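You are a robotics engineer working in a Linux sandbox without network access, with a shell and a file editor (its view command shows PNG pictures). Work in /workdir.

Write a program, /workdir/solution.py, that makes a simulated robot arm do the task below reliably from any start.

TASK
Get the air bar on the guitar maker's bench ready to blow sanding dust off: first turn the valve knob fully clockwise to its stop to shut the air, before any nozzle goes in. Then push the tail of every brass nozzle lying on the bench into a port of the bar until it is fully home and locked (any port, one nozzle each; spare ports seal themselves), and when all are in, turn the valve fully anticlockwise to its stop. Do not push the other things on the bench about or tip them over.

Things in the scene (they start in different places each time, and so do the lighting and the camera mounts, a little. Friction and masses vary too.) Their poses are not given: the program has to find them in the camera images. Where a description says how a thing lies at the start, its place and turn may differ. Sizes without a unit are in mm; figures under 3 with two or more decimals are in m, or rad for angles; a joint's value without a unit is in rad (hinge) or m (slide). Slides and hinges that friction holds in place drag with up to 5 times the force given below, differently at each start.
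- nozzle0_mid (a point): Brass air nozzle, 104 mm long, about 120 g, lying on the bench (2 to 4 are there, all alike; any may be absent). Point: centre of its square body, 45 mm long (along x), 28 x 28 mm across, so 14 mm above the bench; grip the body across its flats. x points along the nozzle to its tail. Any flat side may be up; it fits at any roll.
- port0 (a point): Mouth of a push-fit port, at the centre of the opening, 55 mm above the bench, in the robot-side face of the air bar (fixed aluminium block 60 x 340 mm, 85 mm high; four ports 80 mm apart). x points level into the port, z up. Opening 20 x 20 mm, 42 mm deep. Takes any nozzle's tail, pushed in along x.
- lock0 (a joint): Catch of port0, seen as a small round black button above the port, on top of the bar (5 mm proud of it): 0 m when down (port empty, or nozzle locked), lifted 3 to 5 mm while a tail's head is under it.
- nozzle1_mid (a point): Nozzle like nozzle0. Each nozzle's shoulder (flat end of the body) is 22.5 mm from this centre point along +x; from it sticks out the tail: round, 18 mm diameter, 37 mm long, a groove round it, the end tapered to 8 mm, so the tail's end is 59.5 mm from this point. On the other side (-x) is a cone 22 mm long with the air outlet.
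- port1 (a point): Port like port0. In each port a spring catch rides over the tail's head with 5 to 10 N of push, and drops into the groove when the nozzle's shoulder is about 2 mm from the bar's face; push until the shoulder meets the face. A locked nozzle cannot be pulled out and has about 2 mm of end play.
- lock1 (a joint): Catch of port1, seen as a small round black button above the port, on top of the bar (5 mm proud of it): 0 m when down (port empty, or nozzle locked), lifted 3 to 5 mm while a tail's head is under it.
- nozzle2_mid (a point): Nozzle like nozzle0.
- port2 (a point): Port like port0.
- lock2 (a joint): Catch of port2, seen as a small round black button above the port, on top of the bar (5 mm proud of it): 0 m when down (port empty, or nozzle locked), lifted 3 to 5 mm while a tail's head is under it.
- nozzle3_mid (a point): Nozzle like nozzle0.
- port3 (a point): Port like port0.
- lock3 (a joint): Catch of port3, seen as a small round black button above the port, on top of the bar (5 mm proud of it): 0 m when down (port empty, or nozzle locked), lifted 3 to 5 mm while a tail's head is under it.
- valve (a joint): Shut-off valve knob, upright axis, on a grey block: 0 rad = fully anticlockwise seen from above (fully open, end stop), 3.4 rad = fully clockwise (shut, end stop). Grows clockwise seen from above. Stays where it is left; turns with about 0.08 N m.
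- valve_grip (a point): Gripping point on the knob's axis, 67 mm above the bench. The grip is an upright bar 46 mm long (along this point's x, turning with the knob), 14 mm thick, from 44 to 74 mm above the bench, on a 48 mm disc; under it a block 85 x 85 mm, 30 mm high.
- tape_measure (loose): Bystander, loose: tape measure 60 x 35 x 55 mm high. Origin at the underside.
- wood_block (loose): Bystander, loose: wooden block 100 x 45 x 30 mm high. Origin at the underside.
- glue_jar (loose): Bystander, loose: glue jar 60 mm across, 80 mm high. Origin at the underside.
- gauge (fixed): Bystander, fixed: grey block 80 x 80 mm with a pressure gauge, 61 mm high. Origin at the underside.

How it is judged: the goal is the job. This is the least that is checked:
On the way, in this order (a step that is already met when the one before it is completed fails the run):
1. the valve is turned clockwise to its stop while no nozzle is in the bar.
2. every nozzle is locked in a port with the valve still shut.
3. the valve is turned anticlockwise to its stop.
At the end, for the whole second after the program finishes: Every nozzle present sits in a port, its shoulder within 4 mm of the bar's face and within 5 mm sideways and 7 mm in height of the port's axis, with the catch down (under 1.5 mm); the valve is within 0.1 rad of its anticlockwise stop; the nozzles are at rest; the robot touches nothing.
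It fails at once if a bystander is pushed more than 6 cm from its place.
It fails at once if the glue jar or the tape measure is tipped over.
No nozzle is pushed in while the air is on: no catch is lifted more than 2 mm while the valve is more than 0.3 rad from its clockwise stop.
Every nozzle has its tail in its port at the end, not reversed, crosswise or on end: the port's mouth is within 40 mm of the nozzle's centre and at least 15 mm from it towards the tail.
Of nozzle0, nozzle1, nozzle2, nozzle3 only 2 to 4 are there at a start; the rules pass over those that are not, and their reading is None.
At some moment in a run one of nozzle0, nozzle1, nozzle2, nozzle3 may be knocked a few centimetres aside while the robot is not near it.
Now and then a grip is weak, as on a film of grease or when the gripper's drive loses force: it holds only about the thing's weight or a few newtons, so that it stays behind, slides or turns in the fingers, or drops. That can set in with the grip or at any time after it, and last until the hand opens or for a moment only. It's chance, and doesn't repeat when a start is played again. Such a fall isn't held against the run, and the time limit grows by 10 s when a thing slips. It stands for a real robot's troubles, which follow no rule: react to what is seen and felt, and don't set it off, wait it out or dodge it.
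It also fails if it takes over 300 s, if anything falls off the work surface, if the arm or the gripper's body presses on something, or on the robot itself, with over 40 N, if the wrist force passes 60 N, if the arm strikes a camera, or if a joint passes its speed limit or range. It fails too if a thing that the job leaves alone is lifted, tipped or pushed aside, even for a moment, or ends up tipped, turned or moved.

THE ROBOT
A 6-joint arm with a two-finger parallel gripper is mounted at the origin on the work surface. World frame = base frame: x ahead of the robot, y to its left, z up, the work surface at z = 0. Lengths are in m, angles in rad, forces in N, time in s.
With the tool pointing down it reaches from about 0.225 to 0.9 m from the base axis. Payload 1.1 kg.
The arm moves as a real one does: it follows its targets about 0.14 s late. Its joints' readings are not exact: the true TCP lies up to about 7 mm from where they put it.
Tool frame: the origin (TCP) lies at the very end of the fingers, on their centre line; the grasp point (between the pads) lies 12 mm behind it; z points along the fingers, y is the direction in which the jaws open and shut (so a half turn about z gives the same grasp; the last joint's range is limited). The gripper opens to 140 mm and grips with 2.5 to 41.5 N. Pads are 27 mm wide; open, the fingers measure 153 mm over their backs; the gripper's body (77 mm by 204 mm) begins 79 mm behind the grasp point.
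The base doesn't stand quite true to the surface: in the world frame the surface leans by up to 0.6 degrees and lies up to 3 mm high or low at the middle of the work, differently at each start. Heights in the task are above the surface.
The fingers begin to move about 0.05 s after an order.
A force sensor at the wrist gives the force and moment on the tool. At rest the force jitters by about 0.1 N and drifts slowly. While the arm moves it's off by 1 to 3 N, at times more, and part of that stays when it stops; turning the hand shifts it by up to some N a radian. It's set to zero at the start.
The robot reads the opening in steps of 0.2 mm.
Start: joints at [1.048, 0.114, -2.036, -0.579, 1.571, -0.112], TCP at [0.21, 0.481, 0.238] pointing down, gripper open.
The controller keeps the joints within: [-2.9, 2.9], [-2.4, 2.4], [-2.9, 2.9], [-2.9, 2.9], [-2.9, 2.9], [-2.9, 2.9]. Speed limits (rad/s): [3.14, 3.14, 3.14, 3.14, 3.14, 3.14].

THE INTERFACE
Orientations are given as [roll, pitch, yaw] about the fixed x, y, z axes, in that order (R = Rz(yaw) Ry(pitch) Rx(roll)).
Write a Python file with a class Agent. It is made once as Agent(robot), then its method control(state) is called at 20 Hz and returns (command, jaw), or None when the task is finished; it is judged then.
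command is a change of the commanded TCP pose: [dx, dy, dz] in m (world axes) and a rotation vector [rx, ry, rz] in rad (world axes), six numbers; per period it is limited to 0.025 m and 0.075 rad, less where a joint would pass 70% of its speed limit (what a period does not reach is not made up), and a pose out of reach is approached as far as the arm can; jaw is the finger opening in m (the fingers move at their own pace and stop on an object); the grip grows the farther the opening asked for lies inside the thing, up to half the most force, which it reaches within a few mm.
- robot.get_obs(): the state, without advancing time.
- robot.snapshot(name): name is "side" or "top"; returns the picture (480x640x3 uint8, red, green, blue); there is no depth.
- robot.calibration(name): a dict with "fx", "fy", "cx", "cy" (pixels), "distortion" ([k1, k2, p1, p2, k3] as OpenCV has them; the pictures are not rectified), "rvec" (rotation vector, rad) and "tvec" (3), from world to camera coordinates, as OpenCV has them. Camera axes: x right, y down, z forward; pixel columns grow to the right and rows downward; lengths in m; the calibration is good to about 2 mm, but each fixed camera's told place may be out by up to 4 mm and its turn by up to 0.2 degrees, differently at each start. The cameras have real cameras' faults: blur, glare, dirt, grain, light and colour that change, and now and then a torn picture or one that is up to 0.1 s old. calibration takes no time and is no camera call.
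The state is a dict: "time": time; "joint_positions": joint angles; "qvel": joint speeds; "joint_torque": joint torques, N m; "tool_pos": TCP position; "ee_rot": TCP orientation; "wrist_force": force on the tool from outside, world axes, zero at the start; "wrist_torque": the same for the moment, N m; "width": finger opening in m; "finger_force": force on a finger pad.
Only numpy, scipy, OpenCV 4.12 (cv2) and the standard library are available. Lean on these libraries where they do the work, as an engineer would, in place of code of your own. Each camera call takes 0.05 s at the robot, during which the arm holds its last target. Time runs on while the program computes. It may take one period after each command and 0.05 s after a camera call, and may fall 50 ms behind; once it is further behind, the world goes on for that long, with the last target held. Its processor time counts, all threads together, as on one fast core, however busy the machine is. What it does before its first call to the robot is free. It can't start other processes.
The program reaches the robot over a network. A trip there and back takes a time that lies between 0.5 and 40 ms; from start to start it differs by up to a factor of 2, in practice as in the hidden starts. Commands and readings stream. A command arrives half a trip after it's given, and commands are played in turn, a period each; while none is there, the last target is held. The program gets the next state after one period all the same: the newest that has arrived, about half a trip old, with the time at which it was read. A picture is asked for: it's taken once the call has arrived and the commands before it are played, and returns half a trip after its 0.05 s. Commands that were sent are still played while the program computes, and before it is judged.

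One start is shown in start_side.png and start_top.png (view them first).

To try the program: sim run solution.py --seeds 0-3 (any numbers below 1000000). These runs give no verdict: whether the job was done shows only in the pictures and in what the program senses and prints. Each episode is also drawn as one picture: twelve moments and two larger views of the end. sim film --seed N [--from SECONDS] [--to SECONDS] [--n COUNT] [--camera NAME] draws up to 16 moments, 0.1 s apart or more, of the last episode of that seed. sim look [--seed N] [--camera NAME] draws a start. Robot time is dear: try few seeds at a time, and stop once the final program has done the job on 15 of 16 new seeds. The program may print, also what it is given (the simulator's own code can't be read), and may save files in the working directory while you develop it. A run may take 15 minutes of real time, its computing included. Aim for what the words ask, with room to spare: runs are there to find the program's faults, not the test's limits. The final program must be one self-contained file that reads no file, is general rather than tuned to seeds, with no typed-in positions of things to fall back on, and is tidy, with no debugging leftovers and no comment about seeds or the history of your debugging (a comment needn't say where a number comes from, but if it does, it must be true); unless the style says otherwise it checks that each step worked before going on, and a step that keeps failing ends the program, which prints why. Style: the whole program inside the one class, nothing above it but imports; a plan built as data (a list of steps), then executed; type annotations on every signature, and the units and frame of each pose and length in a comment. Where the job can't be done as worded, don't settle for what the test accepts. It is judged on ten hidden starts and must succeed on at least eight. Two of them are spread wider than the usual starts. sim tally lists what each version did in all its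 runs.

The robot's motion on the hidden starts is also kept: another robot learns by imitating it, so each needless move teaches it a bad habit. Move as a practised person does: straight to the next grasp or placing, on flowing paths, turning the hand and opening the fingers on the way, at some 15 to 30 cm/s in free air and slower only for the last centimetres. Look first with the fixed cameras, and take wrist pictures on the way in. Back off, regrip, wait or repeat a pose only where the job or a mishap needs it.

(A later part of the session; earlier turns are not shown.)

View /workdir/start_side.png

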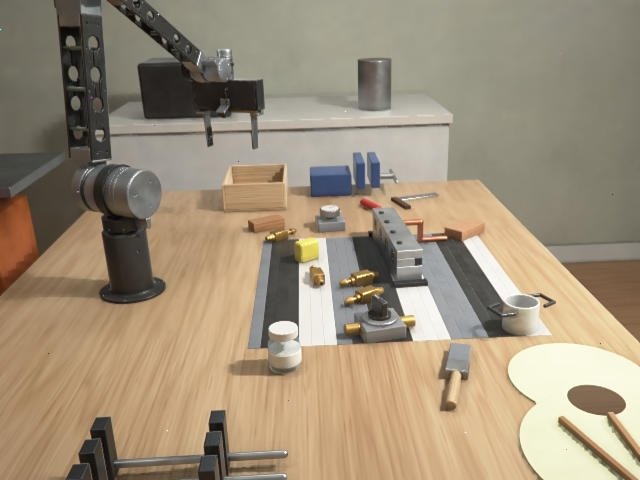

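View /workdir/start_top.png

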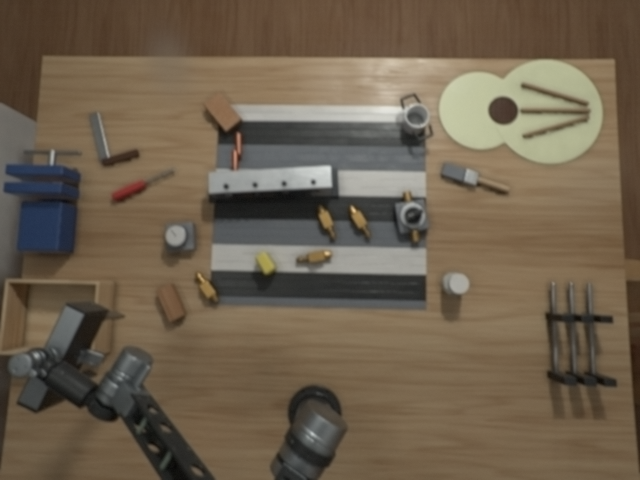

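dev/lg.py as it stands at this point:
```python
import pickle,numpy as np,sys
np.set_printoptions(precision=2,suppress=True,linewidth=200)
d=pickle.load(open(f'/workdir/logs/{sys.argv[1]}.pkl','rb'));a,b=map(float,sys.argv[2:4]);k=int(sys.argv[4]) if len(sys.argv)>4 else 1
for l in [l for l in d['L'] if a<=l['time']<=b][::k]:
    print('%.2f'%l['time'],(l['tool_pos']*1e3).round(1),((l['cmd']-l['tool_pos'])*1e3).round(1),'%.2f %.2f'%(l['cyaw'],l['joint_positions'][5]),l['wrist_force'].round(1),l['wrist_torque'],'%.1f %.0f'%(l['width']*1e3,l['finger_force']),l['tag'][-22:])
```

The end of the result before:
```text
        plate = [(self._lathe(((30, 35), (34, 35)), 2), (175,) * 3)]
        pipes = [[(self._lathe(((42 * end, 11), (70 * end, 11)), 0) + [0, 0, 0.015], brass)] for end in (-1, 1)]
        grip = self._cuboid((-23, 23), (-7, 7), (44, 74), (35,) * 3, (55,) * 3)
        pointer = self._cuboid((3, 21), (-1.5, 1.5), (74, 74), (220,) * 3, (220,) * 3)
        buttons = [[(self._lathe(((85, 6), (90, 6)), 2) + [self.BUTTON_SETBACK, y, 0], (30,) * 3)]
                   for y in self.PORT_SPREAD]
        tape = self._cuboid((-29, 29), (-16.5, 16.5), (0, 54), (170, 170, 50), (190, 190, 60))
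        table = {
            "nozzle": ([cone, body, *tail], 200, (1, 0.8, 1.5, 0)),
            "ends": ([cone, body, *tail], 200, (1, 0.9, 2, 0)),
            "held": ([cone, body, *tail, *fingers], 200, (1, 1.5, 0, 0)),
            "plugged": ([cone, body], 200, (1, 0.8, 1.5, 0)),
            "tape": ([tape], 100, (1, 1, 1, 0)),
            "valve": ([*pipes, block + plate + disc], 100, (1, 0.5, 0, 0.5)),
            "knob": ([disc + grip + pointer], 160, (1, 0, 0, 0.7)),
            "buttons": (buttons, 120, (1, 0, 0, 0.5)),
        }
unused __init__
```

```bash
cd /workdir && sim run solution.py --seeds 100-103 2>&1 | cut -c1-300 | head -70
```

```text
seed 100: ran (57.69 s, 0.6 s of it while the program computed)
  peaks (forces smoothed over 0.04 s; joint_speed as a share of its limit): {'wrist_N': 26.6, 'joint_speed': 0.59}
  printed:
    32.4 s, plug in nozzle 4: the fingers did not close on the nozzle's tips
    Done: 4 nozzles are locked in and the air is on.
seed 101: ran (33.93 s, 0.35 s of it while the program computed)
  peaks (forces smoothed over 0.04 s; joint_speed as a share of its limit): {'wrist_N': 29.1, 'joint_speed': 0.45}
  printed:
    Done: 2 nozzles are locked in and the air is on.
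seed 102: ran (88.4 s, 1.3 s of it while the program computed)
  peaks (forces smoothed over 0.04 s; joint_speed as a share of its limit): {'wrist_N': 23.62, 'joint_speed': 0.57}
  printed:
    11.3 s: the grip weakened on lifting; gripping anew
    Laying the nozzle down: the hand met something on its way
    14.2 s, plug in nozzle 1: the hand met something on its way
    Laying the nozzle down: the hand met something on its way
    23.1 s, plug in nozzle 1: the hand met something on its way
    Laying the nozzle down: the hand met something on its way
    32.5 s, plug in nozzle 1: the hand met something on its way
    43.5 s, plug in nozzle 1: the hand met something on its way
    Laying the nozzle down: the hand met something on its way
    50.3 s, plug in nozzle 1: the hand met something on its way
    62.3 s, plug in nozzle 1: the hand met something on its way
    73.4 s, plug in nozzle 1: the hand met something on its way
    86.1 s, plug in nozzle 1: the hand met something on its way
    Giving up: could not plug in nozzle 1 in 8 tries.
seed 103: ran (43.54 s, 0.36 s of it while the program computed)
  peaks (forces smoothed over 0.04 s; joint_speed as a share of its limit): {'wrist_N': 25.91, 'joint_speed': 0.59}
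  printed:
    26.0 s, plug in nozzle 3: the nozzle has been moved
    Done: 3 nozzles are locked in and the air is on.
seed 100 drawn, picture: /workdir/pics/film_62_100.png
seed 101 drawn, picture: /workdir/pics/film_62_101.png
seed 102 drawn, picture: /workdir/pics/film_62_102.png
seed 103 drawn, picture: /workdir/pics/film_62_103.png
4 run
```

View /workdir/pics/film_62_102.png

View /workdir/pics/film_62_100.png

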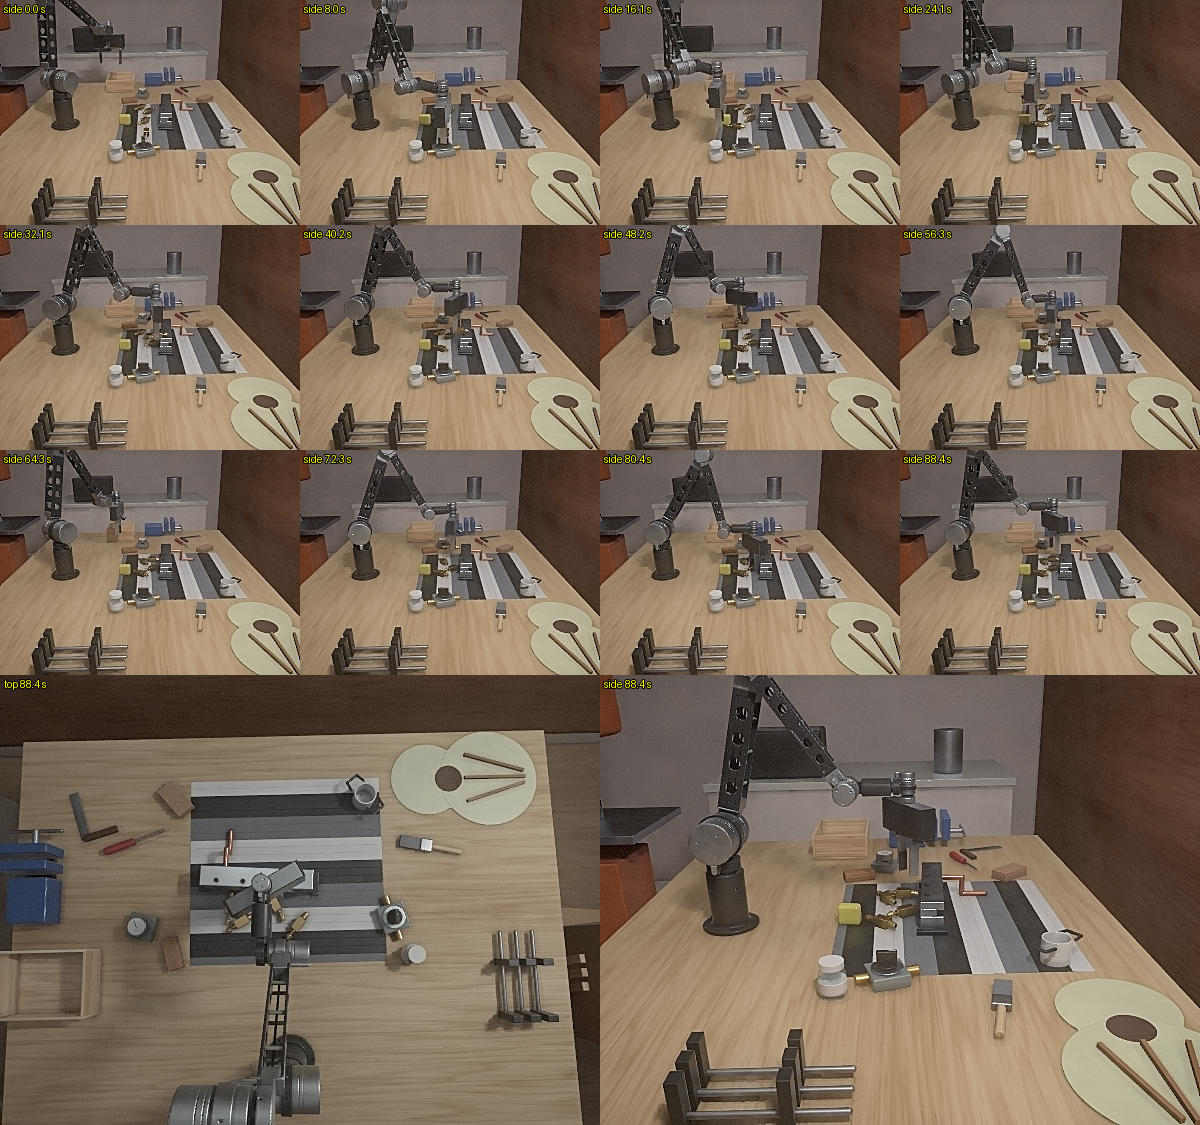

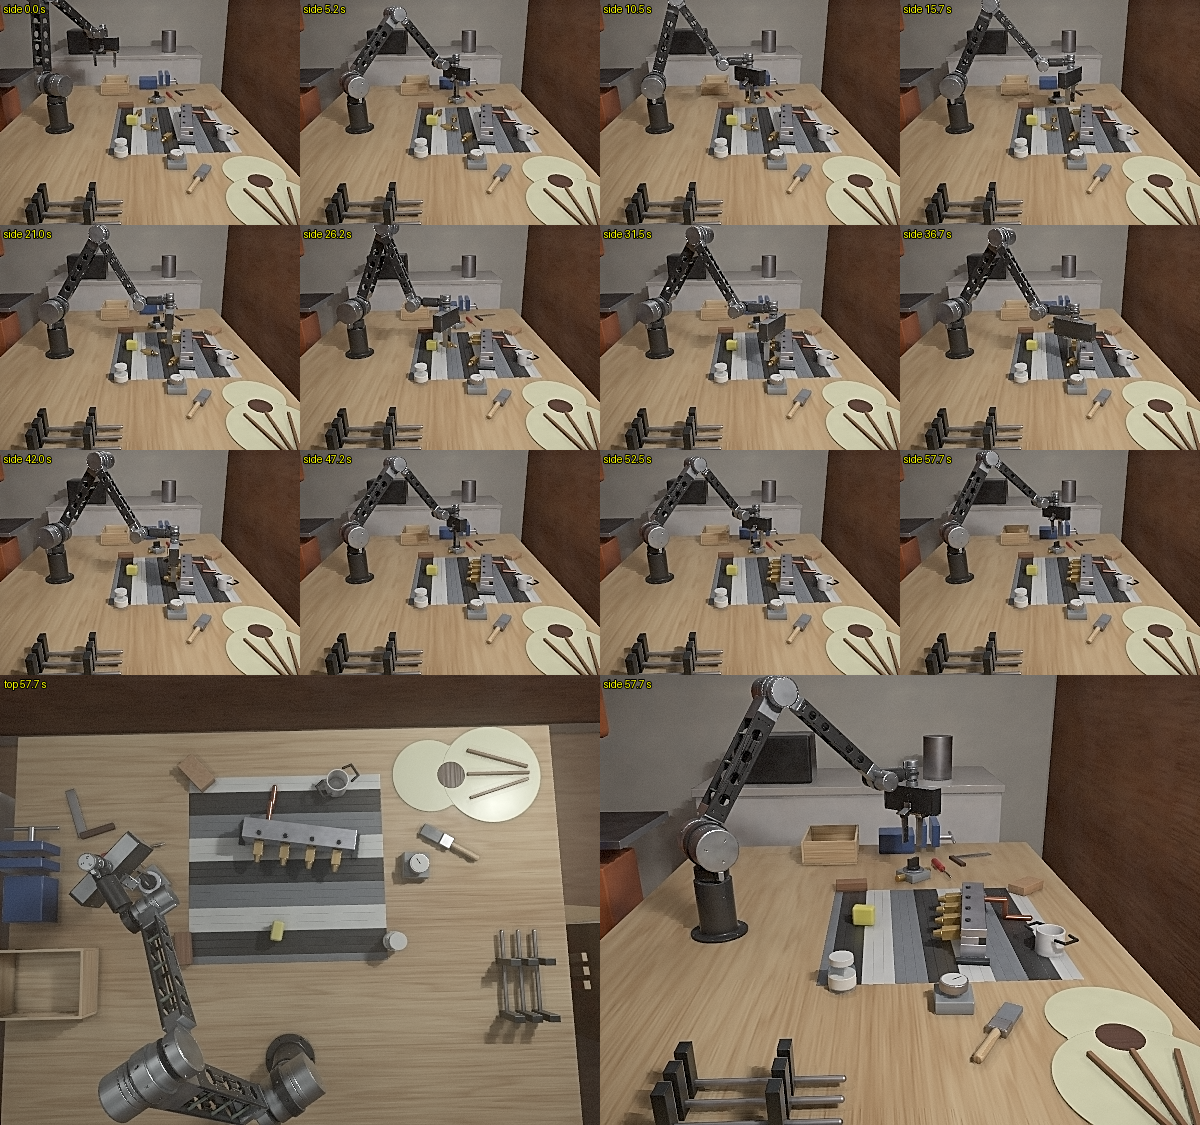

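```bash
cd /workdir && sim film --seed 102 --from 11 --to 15 --n 12; sim film --seed 100 --from 29 --to 44 --n 16; sim look --seed 102 --camera top; ls -t pics | head -4
```

```text
picture: /workdir/pics/part_2_102.png
picture: /workdir/pics/part_3_100.png
picture: /workdir/pics/look_7.png
look_7.png
part_3_100.png
part_2_102.png
film_62_103.png
```

View /workdir/pics/part_2_102.png

View /workdir/pics/look_7.png

View /workdir/pics/part_3_100.png

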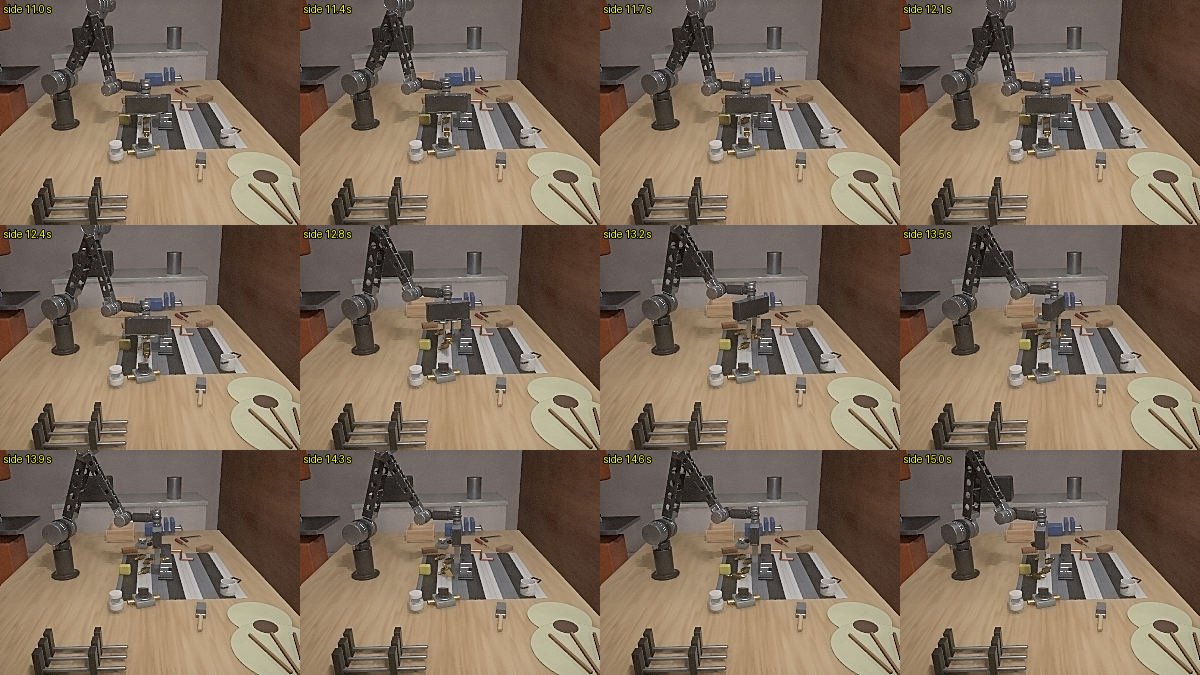

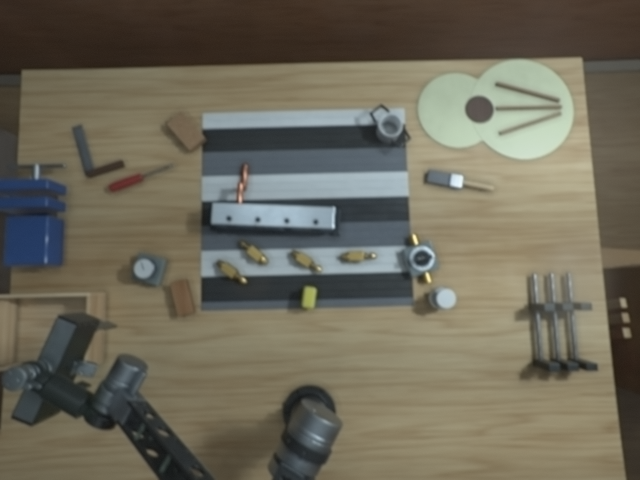

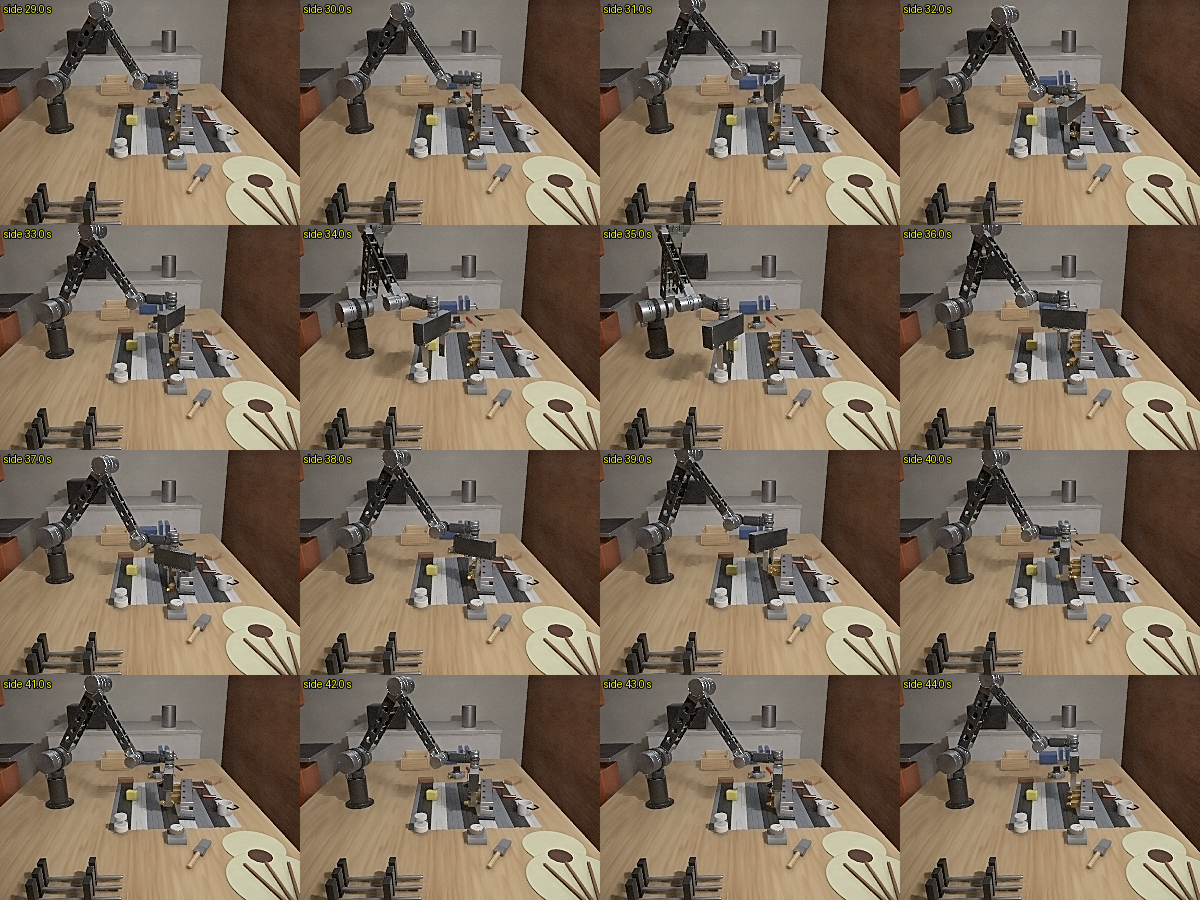

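```bash
cd /workdir && cat solution.py dev/tail.py > dev/dbg3.py && cat >> dev/dbg3.py <<'E'
_B=Agent
class Agent(_B):
    def control(s,st):
        if st['time']>(34 if s.valve and s.valve.pos[1]>0 else 15): s.dump();return None
        return super().control(st)
E
sim run dev/dbg3.py --seeds 100,102 2>&1 | cut -c1-330 | head -50
```

```text
seed 100: ran (35.44 s, 0.59 s of it while the program computed)
  peaks (forces smoothed over 0.04 s; joint_speed as a share of its limit): {'wrist_N': 28.07, 'joint_speed': 0.51}
  printed:
    0.1 bar [ 0.646 -0.044  0.   ] -0.15 valve [0.545 0.415 0.   ] 0.69 1.91 [([0.475, -0.044], 5.75, 0.73), ([0.515, 0.081], 4.59, 0.75), ([0.569, -0.171], 4.13, 0.74), ([0.425, 0.168], 1.33, 0.71)]
    6.2 twist True angle 3.41 swing -0.0060 stretch 0.0
    9.4 picked [0.425 0.168] skew -0.00 z 7.2 open 54
       held 0.48/0.48/0.30 row 0.2 11.8 hand False 0.00 -0.5 sunk 0.4 lead 3.0 tilt 0.0
    14.3 push [-4.7  4.1 -1.7] trim [0. 0. 0.] F [-24.9   0.8  15. ]
    14.6 refind [([0.515, 0.081], 4.59, 0.75), ([0.474, -0.044], 5.75, 0.71), ([0.6, -0.162], 4.14, 0.59)]
    17.7 picked [0.515 0.081] skew 0.00 z 7.1 open 54
    17.9 s: the grip weakened on lifting; gripping anew
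    18.6 picked [0.515 0.081] skew 0.00 z 6.5 open 54
       held 0.48/0.48/0.35 row -0.2 21.1 hand False 0.00 -6.2 sunk -0.3 lead 3.0 tilt 0.0
    24.7 push [6.1 0.7 0.9] trim [-2.4  3.3 -0.8] F [-20.8   2.7   4.9]
    25.0 s: the shoulder was not felt to meet the face; gripping anew
    26.3 push [-18.1   1.2   1.6] trim [-2.4  3.3 -0.8] F [-16.7   0.5  10.1]
    29.0 picked [ 0.474 -0.044] skew 0.00 z 7.1 open 54
       held 0.48/0.48/0.29 row -0.2 30.8 hand False 0.00 -3.5 sunk -0.4 lead 3.0 tilt 0.0
    33.2 push [ 2.1  0.7 -0.3] trim [-2.4  3.3 -0.8] F [-21.6   2.4  10.7]
    33.5 pull clear [ 0.6   -0.162  0.014]
    log 21
seed 102: ran (16.52 s, 0.5 s of it while the program computed)
  peaks (forces smoothed over 0.04 s; joint_speed as a share of its limit): {'wrist_N': 23.47, 'joint_speed': 0.56}
  printed:
    0.1 bar [0.574 0.049 0.   ] -0.04 valve [ 0.429 -0.329  0.   ] 0.29 1.86 [([0.455, 0.149], 0.91, 0.68), ([0.408, 0.227], 4.06, 0.69), ([0.442, -0.142], 4.72, 0.68), ([0.434, 0.009], 4.17, 0.68)]
    8.0 twist True angle 3.42 swing -0.0060 stretch 0.0
    9.7 moved 0.012
    11.1 picked [ 0.442 -0.142] skew 0.00 z 6.9 open 54
    Laying the nozzle down: the hand met something on its way
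    13.2 s, plug in nozzle 1: the hand met something on its way
    14.8 refind [([0.4, -0.064], 3.01, 0.72), ([0.468, 0.037], 4.1, 0.7), ([0.408, 0.227], 4.06, 0.69), ([0.455, 0.149], 0.9, 0.68)]
    log 20
seed 100 drawn, picture: /workdir/pics/film_64_100.png
seed 102 drawn, picture: /workdir/pics/film_64_102.png
2 run
```

```bash
cd /workdir/dev && python3 lg.py 20 4.6 8.2 2 | cut -c1-170; echo; python3 lg.py 20 12.2 13.4 1| cut -c1-170; echo; python3 lg.py 21 2.8 6.4 2| cut -c1-170;  echo; python3 lg.py 21 21 27 2| cut -c1-170
```

```text
4.63 [ 427.4 -331.4   57.8] [-0.1 -0.2 -3.8] 1.57 -2.34 [-0.2 -0.3  0.1] [-0.01  0.01 -0.02] 54.1 0 ach_knob/_travel/_wait
4.73 [ 427.5 -331.4   55.8] [-0.2 -0.1 -1.8] 1.57 -2.34 [ 0.4 -0.4 -0.5] [-0.02  0.01  0.  ] 54.1 0 ve/_twist/_twist/_wait
4.83 [ 427.4 -331.3   54.9] [-0.2 -0.2 -0.9] 1.57 -2.34 [ 0.  -0.1 -0.3] [-0.01 -0.01  0.  ] 54.1 0 _twist/_centre_on_knob
4.93 [ 427.5 -331.4   54.8] [-0.2 -0.2 -0.8] 1.57 -2.34 [ 0.2 -0.   0.4] [-0.02  0.01  0.02] 42.2 0 _twist/_centre_on_knob
5.03 [ 427.5 -331.4   54.8] [-0.3 -0.1 -0.8] 1.57 -2.34 [-0.1 -0.2  0.2] [ 0.   -0.01 -0.02] 30.7 0 _twist/_centre_on_knob
5.13 [ 427.5 -331.4   54.7] [-0.2 -0.2 -0.7] 1.57 -2.34 [-0.1  0.3  0.3] [-0.01 -0.01  0.  ] 25.9 0 _twist/_centre_on_knob
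5.23 [ 426.7 -331.5   54.4] [ 0.3 -0.1 -0.1] 1.57 -2.34 [-5.4  1.2  5.7] [0.31 1.28 0.06] 22.2 3 _twist/_centre_on_knob
5.33 [ 425.4 -331.7   54. ] [0.6 0.2 1.4] 1.57 -2.34 [-9.1  1.8  8.6] [0.44 1.97 0.1 ] 19.2 5 _twist/_centre_on_knob
5.43 [ 424.7 -331.7   54. ] [0.4 0.3 2. ] 1.57 -2.34 [-6.5  0.3  3.6] [0.06 1.33 0.09] 18.0 3 _twist/_centre_on_knob
5.53 [ 424.1 -331.5   54.3] [0.9 0.1 1.7] 1.57 -2.34 [-2.9 -1.9 -2.6] [-0.48  0.58  0.07] 17.0 2 _twist/_twist/_set_jaw
5.63 [ 423.8 -331.5   54.4] [1.1 0.1 1.6] 1.57 -2.34 [  1.8  -7.3 -14.2] [-1.57 -0.57  0.29] 15.6 20 _twist/_twist/_set_jaw
5.73 [ 423.8 -331.5   54.4] [ 1.2 -0.3  1. ] 1.56 -2.34 [  2.   -6.8 -13.7] [-1.55 -0.57  0.29] 15.6 20 rn_valve/_twist/_twist
5.83 [ 423.8 -331.5   54.4] [ 1.3 -1.  -0.2] 1.50 -2.34 [  2.   -6.9 -13.7] [-1.55 -0.57  0.32] 15.6 20 rn_valve/_twist/_twist
5.93 [ 423.9 -331.5   54.3] [ 1.3 -1.5 -1. ] 1.38 -2.32 [ 0.3 -4.1 -5.2] [-0.88 -0.14  0.33] 15.8 20 rn_valve/_twist/_twist
6.03 [ 424.2 -331.6   54.2] [ 0.6 -1.3 -0.4] 1.24 -2.25 [-4.7  2.4  6.3] [0.5  1.02 0.32] 15.8 20 rn_valve/_twist/_twist
6.13 [ 424.5 -331.6   54.2] [-0.2 -1.1  0.2] 1.10 -2.14 [-4.6  1.9  4.4] [0.51 0.82 0.33] 15.8 20 rn_valve/_twist/_twist
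6.23 [ 424.7 -331.6   54.3] [-0.6 -1.1  0.3] 0.96 -2.01 [-1.4 -0.9 -1.1] [-0.13 -0.12  0.34] 15.8 20 rn_valve/_twist/_twist
6.33 [ 425.  -331.7   54.4] [-0.6 -1.3 -0.5] 0.82 -1.87 [ 4.7 -3.3 -9.4] [-0.81 -1.11  0.36] 15.8 20 rn_valve/_twist/_twist
6.43 [ 425.2 -331.8   54.4] [-0.2 -1.8 -1.8] 0.68 -1.73 [  7.5  -7.1 -13. ] [-1.18 -1.67  0.36] 15.8 20 rn_valve/_twist/_twist
6.53 [ 425.7 -332.1   54.3] [-0.3 -1.7 -1.9] 0.54 -1.59 [ 2.8 -0.8  0.6] [ 0.06 -0.51  0.33] 15.8 20 rn_valve/_twist/_twist
6.63 [ 426.1 -332.4   54.2] [-0.8 -1.  -1. ] 0.42 -1.45 [-1.4  4.4  8.6] [0.96 0.35 0.32] 15.8 20 rn_valve/_twist/_twist
6.73 [ 426.3 -332.7   54.3] [-1.  -0.6 -0.3] 0.32 -1.31 [0.9 0.9 5.3] [ 0.4  -0.1   0.32] 15.8 20 rn_valve/_twist/_twist
6.83 [ 426.4 -332.9   54.3] [-1.  -0.5 -0.3] 0.25 -1.19 [ 2.9 -1.8 -1.6] [-0.37 -0.69  0.34] 15.8 20 rn_valve/_twist/_twist
6.93 [ 426.5 -333.1   54.4] [-0.6 -0.7 -0.9] 0.19 -1.10 [ 4.6 -3.7 -7.7] [-0.82 -1.13  0.35] 15.8 20 rn_valve/_twist/_twist
7.03 [ 426.6 -333.2   54.4] [-0.2 -0.9 -1.9] 0.14 -1.02 [ 4.9 -4.3 -9.6] [-0.93 -1.16  0.37] 15.8 20 rn_valve/_twist/_twist
7.13 [ 426.8 -333.5   54.3] [-0.2 -0.8 -1.8] 0.10 -0.97 [ 0.2 -0.4  2.4] [ 0.05 -0.08  0.35] 15.8 20 rn_valve/_twist/_twist
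7.23 [ 426.9 -333.7   54.2] [-0.7 -0.4 -0.9] 0.05 -0.92 [-3.2  3.2  8. ] [0.6  0.56 0.31] 15.6 20 rn_valve/_twist/_twist
7.33 [ 426.9 -333.8   54.2] [-0.9 -0.3 -0.2] 0.01 -0.87 [-2.6  1.   5.2] [0.32 0.36 0.33] 15.8 20 rn_valve/_twist/_twist
7.43 [ 426.9 -333.9   54.3] [-0.9 -0.2 -0. ] -0.04 -0.83 [ 0.3 -0.7 -0.1] [-0.17 -0.13  0.34] 15.8 20 rn_valve/_twist/_twist
7.53 [ 426.8 -333.9   54.4] [-0.7 -0.5 -0.5] -0.08 -0.78 [ 2.8 -3.9 -6. ] [-0.87 -0.76  0.34] 15.8 20 rn_valve/_twist/_twist
7.63 [ 426.8 -334.    54.4] [-0.4 -0.9 -1.2] -0.13 -0.74 [ 4.  -4.5 -7. ] [-0.99 -0.82  0.36] 15.8 20 rn_valve/_twist/_twist
7.73 [ 426.9 -334.2   54.3] [-0.3 -1.  -1.7] -0.17 -0.69 [ 1.7 -2.4 -4.6] [-0.57 -0.5   0.38] 15.8 20 rn_valve/_twist/_twist
7.83 [ 427.  -334.3   54.2] [-0.5 -0.9 -1.3] -0.17 -0.65 [-2.5  1.5  5.5] [0.3  0.48 0.92] 16.8 24 rn_valve/_twist/_twist
7.93 [ 427.1 -334.3   54.2] [-0.8 -0.6 -0.6] -0.17 -0.62 [-2.4  2.5  5.5] [0.51 0.41 1.06] 17.4 26 rn_valve/_twist/_twist
8.03 [ 427.1 -334.3   54.2] [-0.8 -0.7 -0.6] -0.17 -0.61 [-2.4  2.   5.1] [0.45 0.37 1.02] 17.6 26 e/_turn_valve/_set_jaw
8.13 [ 426.8 -334.3   54. ] [-0.5 -0.7 -0.4] -0.17 -0.60 [0.1 0.3 0.1] [-0.01 -0.   -0.01] 29.5 0 e/_turn_valve/_set_jaw

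12.21 [ 467.1 -105.8  105.4] [10.8 12.1 -1.6] -0.56 0.48 [ 1.4 -0.6 -1.7] [-0.01 -0.01  0.  ] 27.9 21 l_ports/_carry/_travel
12.26 [ 469.6 -102.6  105.4] [10.8 12.  -2.3] -0.49 0.42 [-0.7  0.  -2.2] [-0.01 -0.   -0.  ] 27.9 21 l_ports/_carry/_travel
12.31 [472.1 -99.3 105.2] [10.7 11.9 -3.1] -0.42 0.36 [-0.2 -0.1 -1.9] [-0.03  0.    0.  ] 27.9 21 l_ports/_carry/_travel
12.36 [474.6 -96.1 104.8] [10.6 11.8 -4.1] -0.35 0.30 [ 0.8 -1.  -1.7] [-0.02 -0.01 -0.01] 27.9 21 l_ports/_carry/_travel
12.41 [477.1 -92.9 104.2] [10.4 11.5 -5.3] -0.29 0.24 [ 1.2 -0.5 -1.6] [-0.01 -0.    0.  ] 27.9 21 l_ports/_carry/_travel
12.46 [479.4 -89.7 103.2] [10.2 10.9 -6.7] -0.22 0.18 [ 0.1 -0.2 -1.1] [-0.01 -0.01  0.  ] 27.9 21 l_ports/_carry/_travel
12.51 [481.6 -86.5 101.9] [ 9.9 10.2 -8.3] -0.15 0.12 [ 0.3 -0.4 -1.7] [-0.01 -0.   -0.  ] 27.9 21 l_ports/_carry/_travel
12.56 [483.9 -83.6 100.4] [  9.4   9.6 -11.4] -0.08 0.06 [ 0.  -1.6 -0.8] [-0.01  0.    0.  ] 27.9 21 l_ports/_carry/_travel
12.61 [486.2 -80.8  98.5] [  8.4   8.4 -15.2] -0.04 -0.01 [-0.8 -0.5 -0.1] [ 0.   -0.01 -0.01] 27.9 21 l_ports/_carry/_travel
12.66 [488.4 -78.2  96.1] [  6.6   6.3 -18.1] -0.04 -0.07 [-1.2  0.2 -0.5] [-0.01  0.01 -0.  ] 27.9 21 l_ports/_carry/_travel
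12.71 [490.5 -75.8  92.8] [  4.5   3.9 -19.5] -0.04 -0.13 [-0.8 -1.  -1.6] [-0.   -0.02  0.01] 27.9 21 l_ports/_carry/_travel
12.76 [494.6 -74.7  90.6] [ 0.  0. 10.] -0.04 -0.17 [-3.8 -2.3 17.4] [-0.02  0.52  0.02] 27.9 21 l_ports/_carry/_travel
12.81 [498.3 -74.3  88.3] [-3.7 -0.4 13.5] -0.04 -0.19 [-7.  -0.6 25.6] [-0.01  1.18  0.02] 27.9 21 orts/_put_back/_travel
12.86 [498.7 -74.3  85.7] [-4.8 -1.4 17.8] -0.05 -0.21 [-3.7 -1.8 20.3] [-0.4   0.39 -0.02] 27.9 21 orts/_put_back/_travel
12.91 [495.8 -73.1  86. ] [ 0.  0. 10.] -0.08 -0.22 [ 1.3 -0.1 -2.6] [0.01 0.   0.  ] 27.9 21 orts/_put_back/_travel
12.96 [492.3 -72.4  90. ] [ 3.5 -0.7  6. ] -0.08 -0.22 [-1.4  0.5 -2.5] [0.04 0.13 0.01] 27.9 21 rts/_put_back/_set_jaw
13.01 [493.2 -72.8  96.2] [ 2.6 -0.2 -0.2] -0.08 -0.21 [ 0.2 -1.2 -0. ] [-0.01  0.05  0.01] 27.9 21 rts/_put_back/_set_jaw
13.06 [495.3 -73.4  99.1] [ 0.5  0.3 -3.1] -0.08 -0.20 [-0.2 -0.2  1. ] [-0.02 -0.03 -0.  ] 31.5 0 rts/_put_back/_set_jaw
13.11 [495.9 -73.4  98.8] [-0.1  0.3 -2.8] -0.08 -0.19 [ 0.6 -0.   0. ] [-0.02 -0.03 -0.  ] 39.8 0 rts/_put_back/_set_jaw
13.16 [495.6 -73.2  97.6] [ 0.2  0.1 -1.6] -0.08 -0.19 [ 0.2 -0.2 -0.1] [-0.02 -0.   -0.01] 48.5 0 rts/_put_back/_set_jaw
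13.21 [495.4 -73.1  96.7] [0.4 0.  0.6] -0.08 -0.18 [0.3 0.5 0.1] [-0.02 -0.02 -0.01] 52.1 0 l_ports/_search/_glide
13.26 [495.2 -73.   96.2] [ 0.6 -0.   4.1] -0.08 -0.18 [-0.1 -0.   0.3] [-0.03 -0.03 -0.  ] 53.3 0 l_ports/_search/_glide
13.31 [495.2 -73.   96.1] [-1.  -2.2  6.5] -0.08 -0.18 [-0.3  0.2  0.1] [-0.01  0.   -0.  ] 53.9 0 l_ports/_search/_glide
13.36 [495.4 -73.   96.5] [-4.5 -6.5  7.5] -0.08 -0.18 [-0.   0.2 -0. ] [-0.01 -0.02 -0.  ] 53.9 0 l_ports/_search/_glide

2.84 [548.  412.9  60.3] [-0.4 -1.  -6.3] 1.92 -1.36 [0.4 0.  0. ] [-0.    0.    0.01] 54.1 0 ve/_reach_knob/_travel
2.94 [547.9 412.8  56.9] [-0.3 -0.9 -2.9] 1.92 -1.36 [-0.2  0.3  0.2] [-0.01  0.    0.  ] 54.1 0 ach_knob/_travel/_wait
3.04 [547.8 412.8  55.3] [-0.2 -0.9 -1.3] 1.92 -1.36 [0.3 0.1 0.2] [-0.01  0.01  0.01] 54.1 0 _twist/_centre_on_knob
3.14 [548.  412.7  55.1] [-0.4 -0.9 -1.1] 1.92 -1.36 [0.5 0.1 0.5] [-0.   -0.01 -0.01] 50.5 0 _twist/_centre_on_knob
3.24 [548.1 412.7  55.1] [-0.5 -0.8 -1.1] 1.92 -1.36 [0.2 0.2 0.1] [0.01 0.01 0.  ] 34.5 0 _twist/_centre_on_knob
3.34 [548.1 412.6  55.1] [-0.5 -0.8 -1.1] 1.92 -1.36 [0.3 0.3 0.3] [0.01 0.   0.02] 27.9 0 _twist/_centre_on_knob
3.44 [549.2 413.   55.4] [-0.7 -0.6 -2.1] 1.92 -1.36 [12.1  7.  -9. ] [ 1.45 -2.2   0.19] 23.8 7 _twist/_centre_on_knob
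3.54 [550.2 413.4  55.3] [-0.5 -0.3 -2.8] 1.92 -1.36 [10.2  5.9 -6. ] [ 1.19 -1.87  0.15] 21.8 6 _twist/_centre_on_knob
3.64 [550.9 413.7  55.1] [-0.8 -0.4 -2.7] 1.92 -1.36 [3.5 1.1 1.3] [ 0.21 -0.67  0.03] 20.8 2 _twist/_centre_on_knob
3.74 [551.7 414.   55. ] [-1.3 -0.7 -2.4] 1.92 -1.36 [4.  1.2 1.9] [ 0.11 -0.77  0.04] 19.2 2 _twist/_centre_on_knob
3.84 [552.7 414.4  55.1] [-2.3 -1.1 -2.5] 1.92 -1.36 [ 7.1  2.6 -0.5] [ 0.51 -1.3   0.27] 16.6 11 _twist/_twist/_set_jaw
3.94 [552.7 414.4  55. ] [-2.3 -1.1 -2.5] 1.92 -1.36 [4.5 1.4 3.1] [ 0.24 -0.87  0.29] 16.0 19 _twist/_twist/_set_jaw
4.04 [552.7 414.3  55. ] [-1.8 -1.  -2.3] 1.88 -1.36 [5.4 1.8 2.8] [ 0.3  -0.99  0.29] 16.0 19 rn_valve/_twist/_twist
4.14 [552.6 414.3  55. ] [-1.3 -0.9 -2. ] 1.79 -1.35 [4.9 1.7 3.4] [ 0.24 -0.86  0.36] 16.2 20 rn_valve/_twist/_twist
4.24 [552.5 414.3  55. ] [-0.9 -0.8 -1.5] 1.66 -1.31 [ 2.  -0.   6.4] [-0.1  -0.2   0.39] 16.2 20 rn_valve/_twist/_twist
4.34 [552.2 414.2  54.9] [-0.8 -0.9 -0.3] 1.52 -1.21 [-3.2 -3.1 14.7] [-0.73  0.98  0.41] 16.2 20 rn_valve/_twist/_twist
4.44 [551.6 414.   55. ] [-0.8 -1.   0.8] 1.38 -1.09 [-5.6 -2.7  9.7] [-0.7   1.25  0.42] 16.2 20 rn_valve/_twist/_twist
4.54 [550.9 413.8  55. ] [-0.5 -0.9  1.3] 1.24 -0.96 [-3.2 -1.1  4.5] [-0.09  0.74  0.4 ] 16.2 20 rn_valve/_twist/_twist
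4.64 [550.1 413.8  55.1] [ 0.1 -0.8  1.3] 1.10 -0.82 [-1.5  1.6 -0.2] [0.5  0.32 0.39] 16.2 20 rn_valve/_twist/_twist
4.74 [549.4 413.9  55.1] [ 0.7 -0.8  1.3] 0.96 -0.68 [-1.5  2.3  0.9] [0.56 0.47 0.39] 16.2 20 rn_valve/_twist/_twist
4.84 [548.8 414.1  55. ] [ 1.  -0.8  1.5] 0.83 -0.54 [-2.9  1.6  3.5] [0.44 0.85 0.38] 16.2 20 rn_valve/_twist/_twist
4.94 [548.2 414.4  55. ] [ 1.1 -0.9  1.8] 0.73 -0.40 [-5.7  2.9  3.4] [0.44 1.   0.4 ] 16.2 20 rn_valve/_twist/_twist
5.04 [547.6 414.7  55.1] [ 1.2 -0.9  1.9] 0.65 -0.27 [-3.9  3.1  0.5] [0.7  0.72 0.38] 16.2 20 rn_valve/_twist/_twist
5.14 [547.2 415.   55.1] [ 1.4 -0.8  1.7] 0.59 -0.17 [-2.1  4.3 -0.8] [0.91 0.31 0.38] 16.2 20 rn_valve/_twist/_twist
5.24 [546.9 415.3  55.1] [ 1.5 -0.7  1.7] 0.55 -0.10 [-2.2  3.6 -0.7] [0.85 0.3  0.38] 16.2 20 rn_valve/_twist/_twist
5.34 [546.7 415.5  55.1] [ 1.5 -0.7  1.7] 0.50 -0.04 [-2.7  3.3  0.3] [0.74 0.36 0.37] 16.2 20 rn_valve/_twist/_twist
5.44 [546.5 415.7  55.1] [ 1.4 -0.7  1.7] 0.46 0.02 [-2.3  2.9  0.1] [0.69 0.35 0.38] 16.2 20 rn_valve/_twist/_twist
5.54 [546.4 415.9  55.1] [ 1.3 -0.6  1.7] 0.41 0.06 [-2.3  3.1 -0.4] [0.69 0.32 0.37] 16.2 20 rn_valve/_twist/_twist
5.64 [546.2 416.1  55.1] [ 1.3 -0.6  1.7] 0.37 0.11 [-1.4  2.8 -0.6] [0.71 0.22 0.38] 16.2 20 rn_valve/_twist/_twist
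5.74 [546.1 416.3  55.1] [ 1.5 -0.6  1.6] 0.32 0.15 [-0.4  2.7 -0.6] [0.79 0.12 0.39] 16.2 20 rn_valve/_twist/_twist
5.84 [546.  416.5  55.1] [ 1.6 -0.5  1.6] 0.28 0.20 [-0.2  3.6 -1.3] [ 0.9  -0.04  0.38] 16.2 20 rn_valve/_twist/_twist
5.94 [545.9 416.7  55.1] [ 1.7 -0.2  1.4] 0.23 0.24 [ 0.7  4.4 -1.9] [ 1.02 -0.22  0.37] 16.2 20 rn_valve/_twist/_twist
6.04 [545.8 416.7  55.1] [1.8 0.1 1.2] 0.21 0.29 [ 1.2  4.  -1.6] [ 0.95 -0.36  0.76] 16.8 23 rn_valve/_twist/_twist
6.14 [545.7 416.7  55.1] [1.8 0.3 1.2] 0.21 0.33 [-2.2  0.4  1.3] [0.3  0.28 1.07] 17.8 26 rn_valve/_twist/_twist
6.24 [545.7 416.7  55.1] [1.6 0.2 1.2] 0.21 0.35 [-2.4  0.8 -0.2] [0.14 0.47 1.13] 18.2 27 e/_turn_valve/_set_jaw
6.34 [546.3 416.4  55.4] [1.  0.5 1. ] 0.21 0.36 [ 0.3 -0.8  0.5] [-0.07 -0.05 -0.01] 22.0 0 e/_turn_valve/_set_jaw

21.00 [577.    7.2  48.6] [-0.4 -0.8 -1.9] -0.15 0.06 [-0.6  0.2 -1.5] [-0.01 -0.02  0.  ] 27.9 14 ill_ports/_carry/_wait
21.16 [577.1   7.1  47.7] [ 2.1 -1.1 -1. ] -0.15 0.06 [-0.3  0.4 -1.1] [-0.02 -0.02 -0.  ] 27.9 14 orts/_plug/_push/_push
21.26 [577.3   7.   47.5] [ 4.4 -1.3 -0.8] -0.15 0.06 [-1.  -0.  -1.2] [-0.01  0.03  0.  ] 27.9 14 orts/_plug/_push/_push
21.36 [579.5   6.6  47.4] [ 4.8 -1.4 -0.7] -0.15 0.06 [-0.7  0.1 -1.1] [-0.02  0.01 -0.02] 27.9 14 orts/_plug/_push/_push
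21.46 [582.2   6.2  47.4] [ 4.6 -1.3 -0.7] -0.15 0.06 [-0.5  0.6 -1.3] [-0.02 -0.01  0.  ] 27.9 14 orts/_plug/_push/_push
21.56 [584.9   5.9  47.4] [ 4.5 -1.3 -0.7] -0.15 0.06 [-0.5  0.6 -0.7] [-0.02 -0.02 -0.  ] 27.9 14 orts/_plug/_push/_push
21.66 [587.4   5.5  47.4] [ 4.5 -1.3 -0.7] -0.15 0.05 [-0.4  0.4 -1.2] [-0.01 -0.01 -0.01] 27.9 14 orts/_plug/_push/_push
21.76 [590.    5.1  47.4] [ 4.5 -1.4 -0.7] -0.15 0.05 [-0.2  0.7 -0.7] [-0.03 -0.02 -0.01] 27.9 14 orts/_plug/_push/_push
21.86 [592.5   4.8  47.4] [ 4.5 -1.4 -0.7] -0.15 0.05 [-0.5  0.4 -1.3] [-0.01 -0.02 -0.  ] 27.9 14 orts/_plug/_push/_push
21.96 [595.1   4.4  47.4] [ 4.5 -1.4 -0.7] -0.15 0.05 [ 0.   0.3 -0.9] [-0.   -0.01 -0.  ] 27.9 14 orts/_plug/_push/_push
22.06 [597.7   4.   47.4] [ 4.5 -1.4 -0.7] -0.15 0.05 [-0.4 -0.3 -0.8] [-0.   -0.01 -0.01] 27.9 14 orts/_plug/_push/_push
22.16 [600.2   3.7  47.4] [ 4.5 -1.4 -0.7] -0.15 0.05 [-0.4  0.4 -1.2] [-0.02 -0.01  0.  ] 27.9 14 orts/_plug/_push/_push
22.26 [602.8   3.3  47.4] [ 4.5 -1.4 -0.7] -0.15 0.05 [-0.3 -0.5 -1.4] [-0.01 -0.01  0.  ] 27.9 14 orts/_plug/_push/_push
22.36 [605.4   2.9  47.4] [ 4.5 -1.4 -0.7] -0.15 0.05 [ 0.  -0.1 -1. ] [-0.02 -0.   -0.01] 27.9 14 orts/_plug/_push/_push
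22.46 [608.    2.5  47.4] [ 4.5 -1.4 -0.7] -0.15 0.05 [-0.3  0.3 -0.9] [-0.02 -0.   -0.  ] 27.9 14 orts/_plug/_push/_push
22.56 [610.5   2.2  47.4] [ 4.5 -1.4 -0.7] -0.15 0.05 [-0.2 -0.  -1.3] [-0.01 -0.02 -0.01] 27.9 14 orts/_plug/_push/_push
22.66 [613.1   1.8  47.4] [ 4.5 -1.4 -0.7] -0.15 0.05 [-0.8  0.5 -0.6] [-0.02 -0.   -0.01] 27.9 14 orts/_plug/_push/_push
22.76 [615.7   1.4  47.4] [ 4.5 -1.4 -0.7] -0.15 0.05 [-0.6 -0.2 -0.8] [-0.02  0.01  0.  ] 27.9 14 orts/_plug/_push/_push
22.86 [618.    1.1  47.3] [ 4.6 -1.4 -0.6] -0.15 0.05 [-1.5  0.6  0.1] [ 0.02  0.18 -0.01] 27.9 14 orts/_plug/_push/_push
22.96 [620.2   0.8  47.1] [ 4.7 -1.4 -0.2] -0.15 0.05 [-5.7  1.   2.8] [ 0.1   0.92 -0.  ] 27.9 21 orts/_plug/_push/_push
23.06 [621.9   0.6  47. ] [ 4.5 -1.5  0.5] -0.15 0.05 [-8.6  1.5  4.5] [ 0.15  1.41 -0.03] 27.9 21 orts/_plug/_push/_push
23.16 [623.5   0.5  47. ] [ 4.4 -1.6  1. ] -0.15 0.05 [-8.6  1.4  4. ] [ 0.17  1.5  -0.03] 27.9 21 orts/_plug/_push/_push
23.26 [624.6   0.4  47.1] [ 4.8 -1.7  1.4] -0.15 0.05 [-8.6  1.5  2.8] [ 0.18  1.55 -0.01] 27.9 21 orts/_plug/_push/_push
23.36 [626.4   0.1  47.4] [ 5.3 -1.8  1. ] -0.15 0.05 [-2.5  0.7 -3.5] [0.14 0.59 0.01] 27.9 21 orts/_plug/_push/_push
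23.46 [628.3  -0.4  47.4] [ 5.6 -1.6  0.8] -0.15 0.05 [-3.4  0.5 -4.4] [0.1  0.62 0.01] 27.9 21 orts/_plug/_push/_push
23.56 [630.7  -0.8  47.4] [ 5.5 -1.5  0.3] -0.15 0.05 [-2.8  0.8 -5.5] [0.08 0.61 0.  ] 27.9 21 orts/_plug/_push/_push
23.66 [633.3  -1.3  47.4] [ 5.3 -1.4 -0.2] -0.15 0.05 [-2.  0. -7.] [ 0.07  0.58 -0.  ] 27.9 21 orts/_plug/_push/_push
23.76 [637.   -1.8  48.5] [ 3.2 -1.2 -1.2] -0.15 0.05 [-12.9   1.9   3. ] [ 0.36  2.77 -0.19] 27.9 21 orts/_plug/_push/_push
23.86 [637.   -1.7  47.2] [ 3.8 -1.3  0.7] -0.15 0.05 [-21.4   3.   12.9] [ 0.41  4.08 -0.29] 27.9 21 orts/_plug/_push/_push
23.96 [637.   -1.7  47.2] [ 3.3 -1.2  1.9] -0.15 0.05 [-23.4   3.6  12.6] [ 0.54  4.43 -0.31] 27.9 21 orts/_plug/_push/_push
24.06 [637.   -1.7  47.2] [ 3.1 -1.2  3.1] -0.15 0.05 [-20.8   3.1   9.6] [ 0.52  3.9  -0.28] 27.9 21 orts/_plug/_push/_push
24.16 [637.   -1.7  47.4] [ 3.9 -1.3  3.3] -0.15 0.05 [-13.    2.3   0.8] [ 0.39  2.48 -0.18] 27.9 21 orts/_plug/_push/_push
24.26 [636.9  -1.7  47.5] [ 5.  -1.5  3.1] -0.15 0.05 [-11.9   2.1  -1.9] [ 0.35  2.19 -0.15] 27.9 21 orts/_plug/_push/_push
24.36 [636.9  -1.7  47.6] [ 5.9 -1.6  3.1] -0.15 0.05 [-14.6   2.2  -0.9] [ 0.4   2.68 -0.18] 27.9 21 orts/_plug/_push/_push
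24.46 [636.9  -1.7  47.6] [ 6.3 -1.6  3.2] -0.15 0.05 [-18.4   2.6   1.4] [ 0.44  3.45 -0.23] 27.9 21 orts/_plug/_push/_push
24.56 [636.9  -1.7  47.6] [ 6.1 -1.6  3.7] -0.15 0.05 [-21.6   3.3   4. ] [ 0.49  4.05 -0.29] 27.9 21 orts/_plug/_push/_push
24.66 [636.9  -1.7  47.6] [ 5.9 -1.6  4.3] -0.15 0.05 [-22.2   3.2   4.7] [ 0.49  4.09 -0.27] 27.9 21 orts/_plug/_push/_push
24.76 [636.9  -1.7  47.6] [ 0.  0. -0.] -0.15 0.05 [-21.    3.2   4. ] [ 0.49  3.9  -0.25] 27.9 21 _plug/_let_go/_set_jaw
24.86 [639.5  -2.1  49.4] [-2.6  0.4 -1.8] -0.15 0.05 [-0.5 -0.2 -0.2] [-0.08  0.05 -0.01] 31.5 0 _plug/_let_go/_set_jaw
24.96 [641.2  -2.3  50.8] [-5.2  0.7 -3.3] -0.15 0.05 [-0.2 -0.4  0.2] [-0.05  0.01 -0.  ] 45.1 0 plug/_push_home/_glide
25.06 [639.8  -2.1  49.9] [-11.5   1.7  -2.4] -0.15 0.05 [-0.1 -0.3  0. ] [-0.04 -0.01 -0.  ] 47.7 0 plug/_push_home/_glide
25.16 [636.3  -1.8  49.1] [-21.6   3.3  -1.6] -0.15 0.05 [0.7 0.6 1. ] [-0.05 -0.06 -0.  ] 47.9 0 plug/_push_home/_glide
25.26 [627.1  -0.4  48.6] [-20.2   3.1  -1.1] -0.15 0.05 [ 0.2 -0.   0.1] [-0.02 -0.02  0.  ] 47.9 0 plug/_push_home/_glide
25.36 [615.4   1.5  48.6] [-9.5  1.3 -1. ] -0.15 0.05 [-0.8  0.1  0.1] [-0.01  0.03 -0.01] 47.9 0 _plug/_push_home/_wait
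25.46 [608.7   2.8  48.8] [-2.7  0.1 -1.2] -0.15 0.05 [-0.3  0.2 -0.1] [-0.02  0.03  0.  ] 47.9 0 _plug/_push_home/_wait
25.56 [607.1   3.2  48.8] [-1.1 -0.3 -1.2] -0.15 0.05 [-0.   0.5  0.4] [-0.01 -0.02 -0.  ] 47.9 0 ug/_push_home/_set_jaw
25.66 [607.    3.3  48.7] [-1.  -0.5 -1.1] -0.15 0.05 [-0.2  0.4  0.1] [-0. -0. -0.] 36.0 0 ug/_push_home/_set_jaw
25.76 [606.9   3.3  48.7] [ 0.4 -0.7 -1.1] -0.15 0.05 [0.  0.4 0.4] [-0.03 -0.07  0.01] 27.7 21 _push_home/_push/_push
25.86 [606.9   3.3  48.7] [ 3.  -1.1 -1.1] -0.15 0.05 [0.1 0.2 0.2] [-0.04 -0.07 -0.  ] 27.7 21 _push_home/_push/_push
25.96 [606.9   3.3  48.3] [ 4.9 -1.4 -0.4] -0.15 0.05 [-8.4  0.6  5.9] [ 0.07  1.49 -0.02] 27.7 21 _push_home/_push/_push
26.06 [606.9   3.3  47.6] [ 5.3 -1.4  1.5] -0.15 0.05 [-18.8   1.3  14.9] [ 0.15  3.52 -0.07] 27.7 21 _push_home/_push/_push
26.16 [606.9   3.2  47.4] [ 5.1 -1.5  2.9] -0.15 0.05 [-21.4   1.1  15.8] [ 0.1   3.96 -0.12] 27.7 21 _push_home/_push/_push
26.26 [606.9   3.2  47.5] [ 5.  -1.7  4. ] -0.15 0.05 [-20.    1.   14.1] [ 0.08  3.73 -0.16] 27.7 21 _push_home/_push/_push
26.36 [607.    3.2  48. ] [-0.   0.  -0.2] -0.15 0.05 [-14.2   0.7   7.1] [ 0.04  2.75 -0.1 ] 27.7 21 _home/_let_go/_set_jaw
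26.46 [608.    3.3  48.8] [-1.  -0.1 -1.1] -0.15 0.05 [-1.2  0.1 -0.5] [-0.03  0.04  0.  ] 31.3 0 _home/_let_go/_set_jaw
26.56 [608.4   3.6  49.1] [-1.4 -0.4 -0.1] -0.15 0.05 [-0.5  0.4 -0.1] [-0.   -0.01 -0.01] 45.1 0 /_reach_nozzle/_travel
26.77 [607.6   3.7  48.6] [-0.7 -0.5  8.8] -0.15 0.06 [ 0.   0.5 -0.2] [-0.   -0.01 -0.01] 47.9 0 /_reach_nozzle/_travel
26.88 [607.1   3.8  50.5] [-0.1 -0.6 24. ] -0.15 0.06 [ 0.2  0.6 -0.6] [-0.   -0.03 -0.01] 47.9 0 /_reach_nozzle/_travel
26.98 [605.6   3.9  58.9] [-2.9 -2.3 32.3] -0.16 0.06 [ 0.   1.1 -1. ] [-0.02  0.   -0.  ] 47.9 0 /_reach_nozzle/_travel
```

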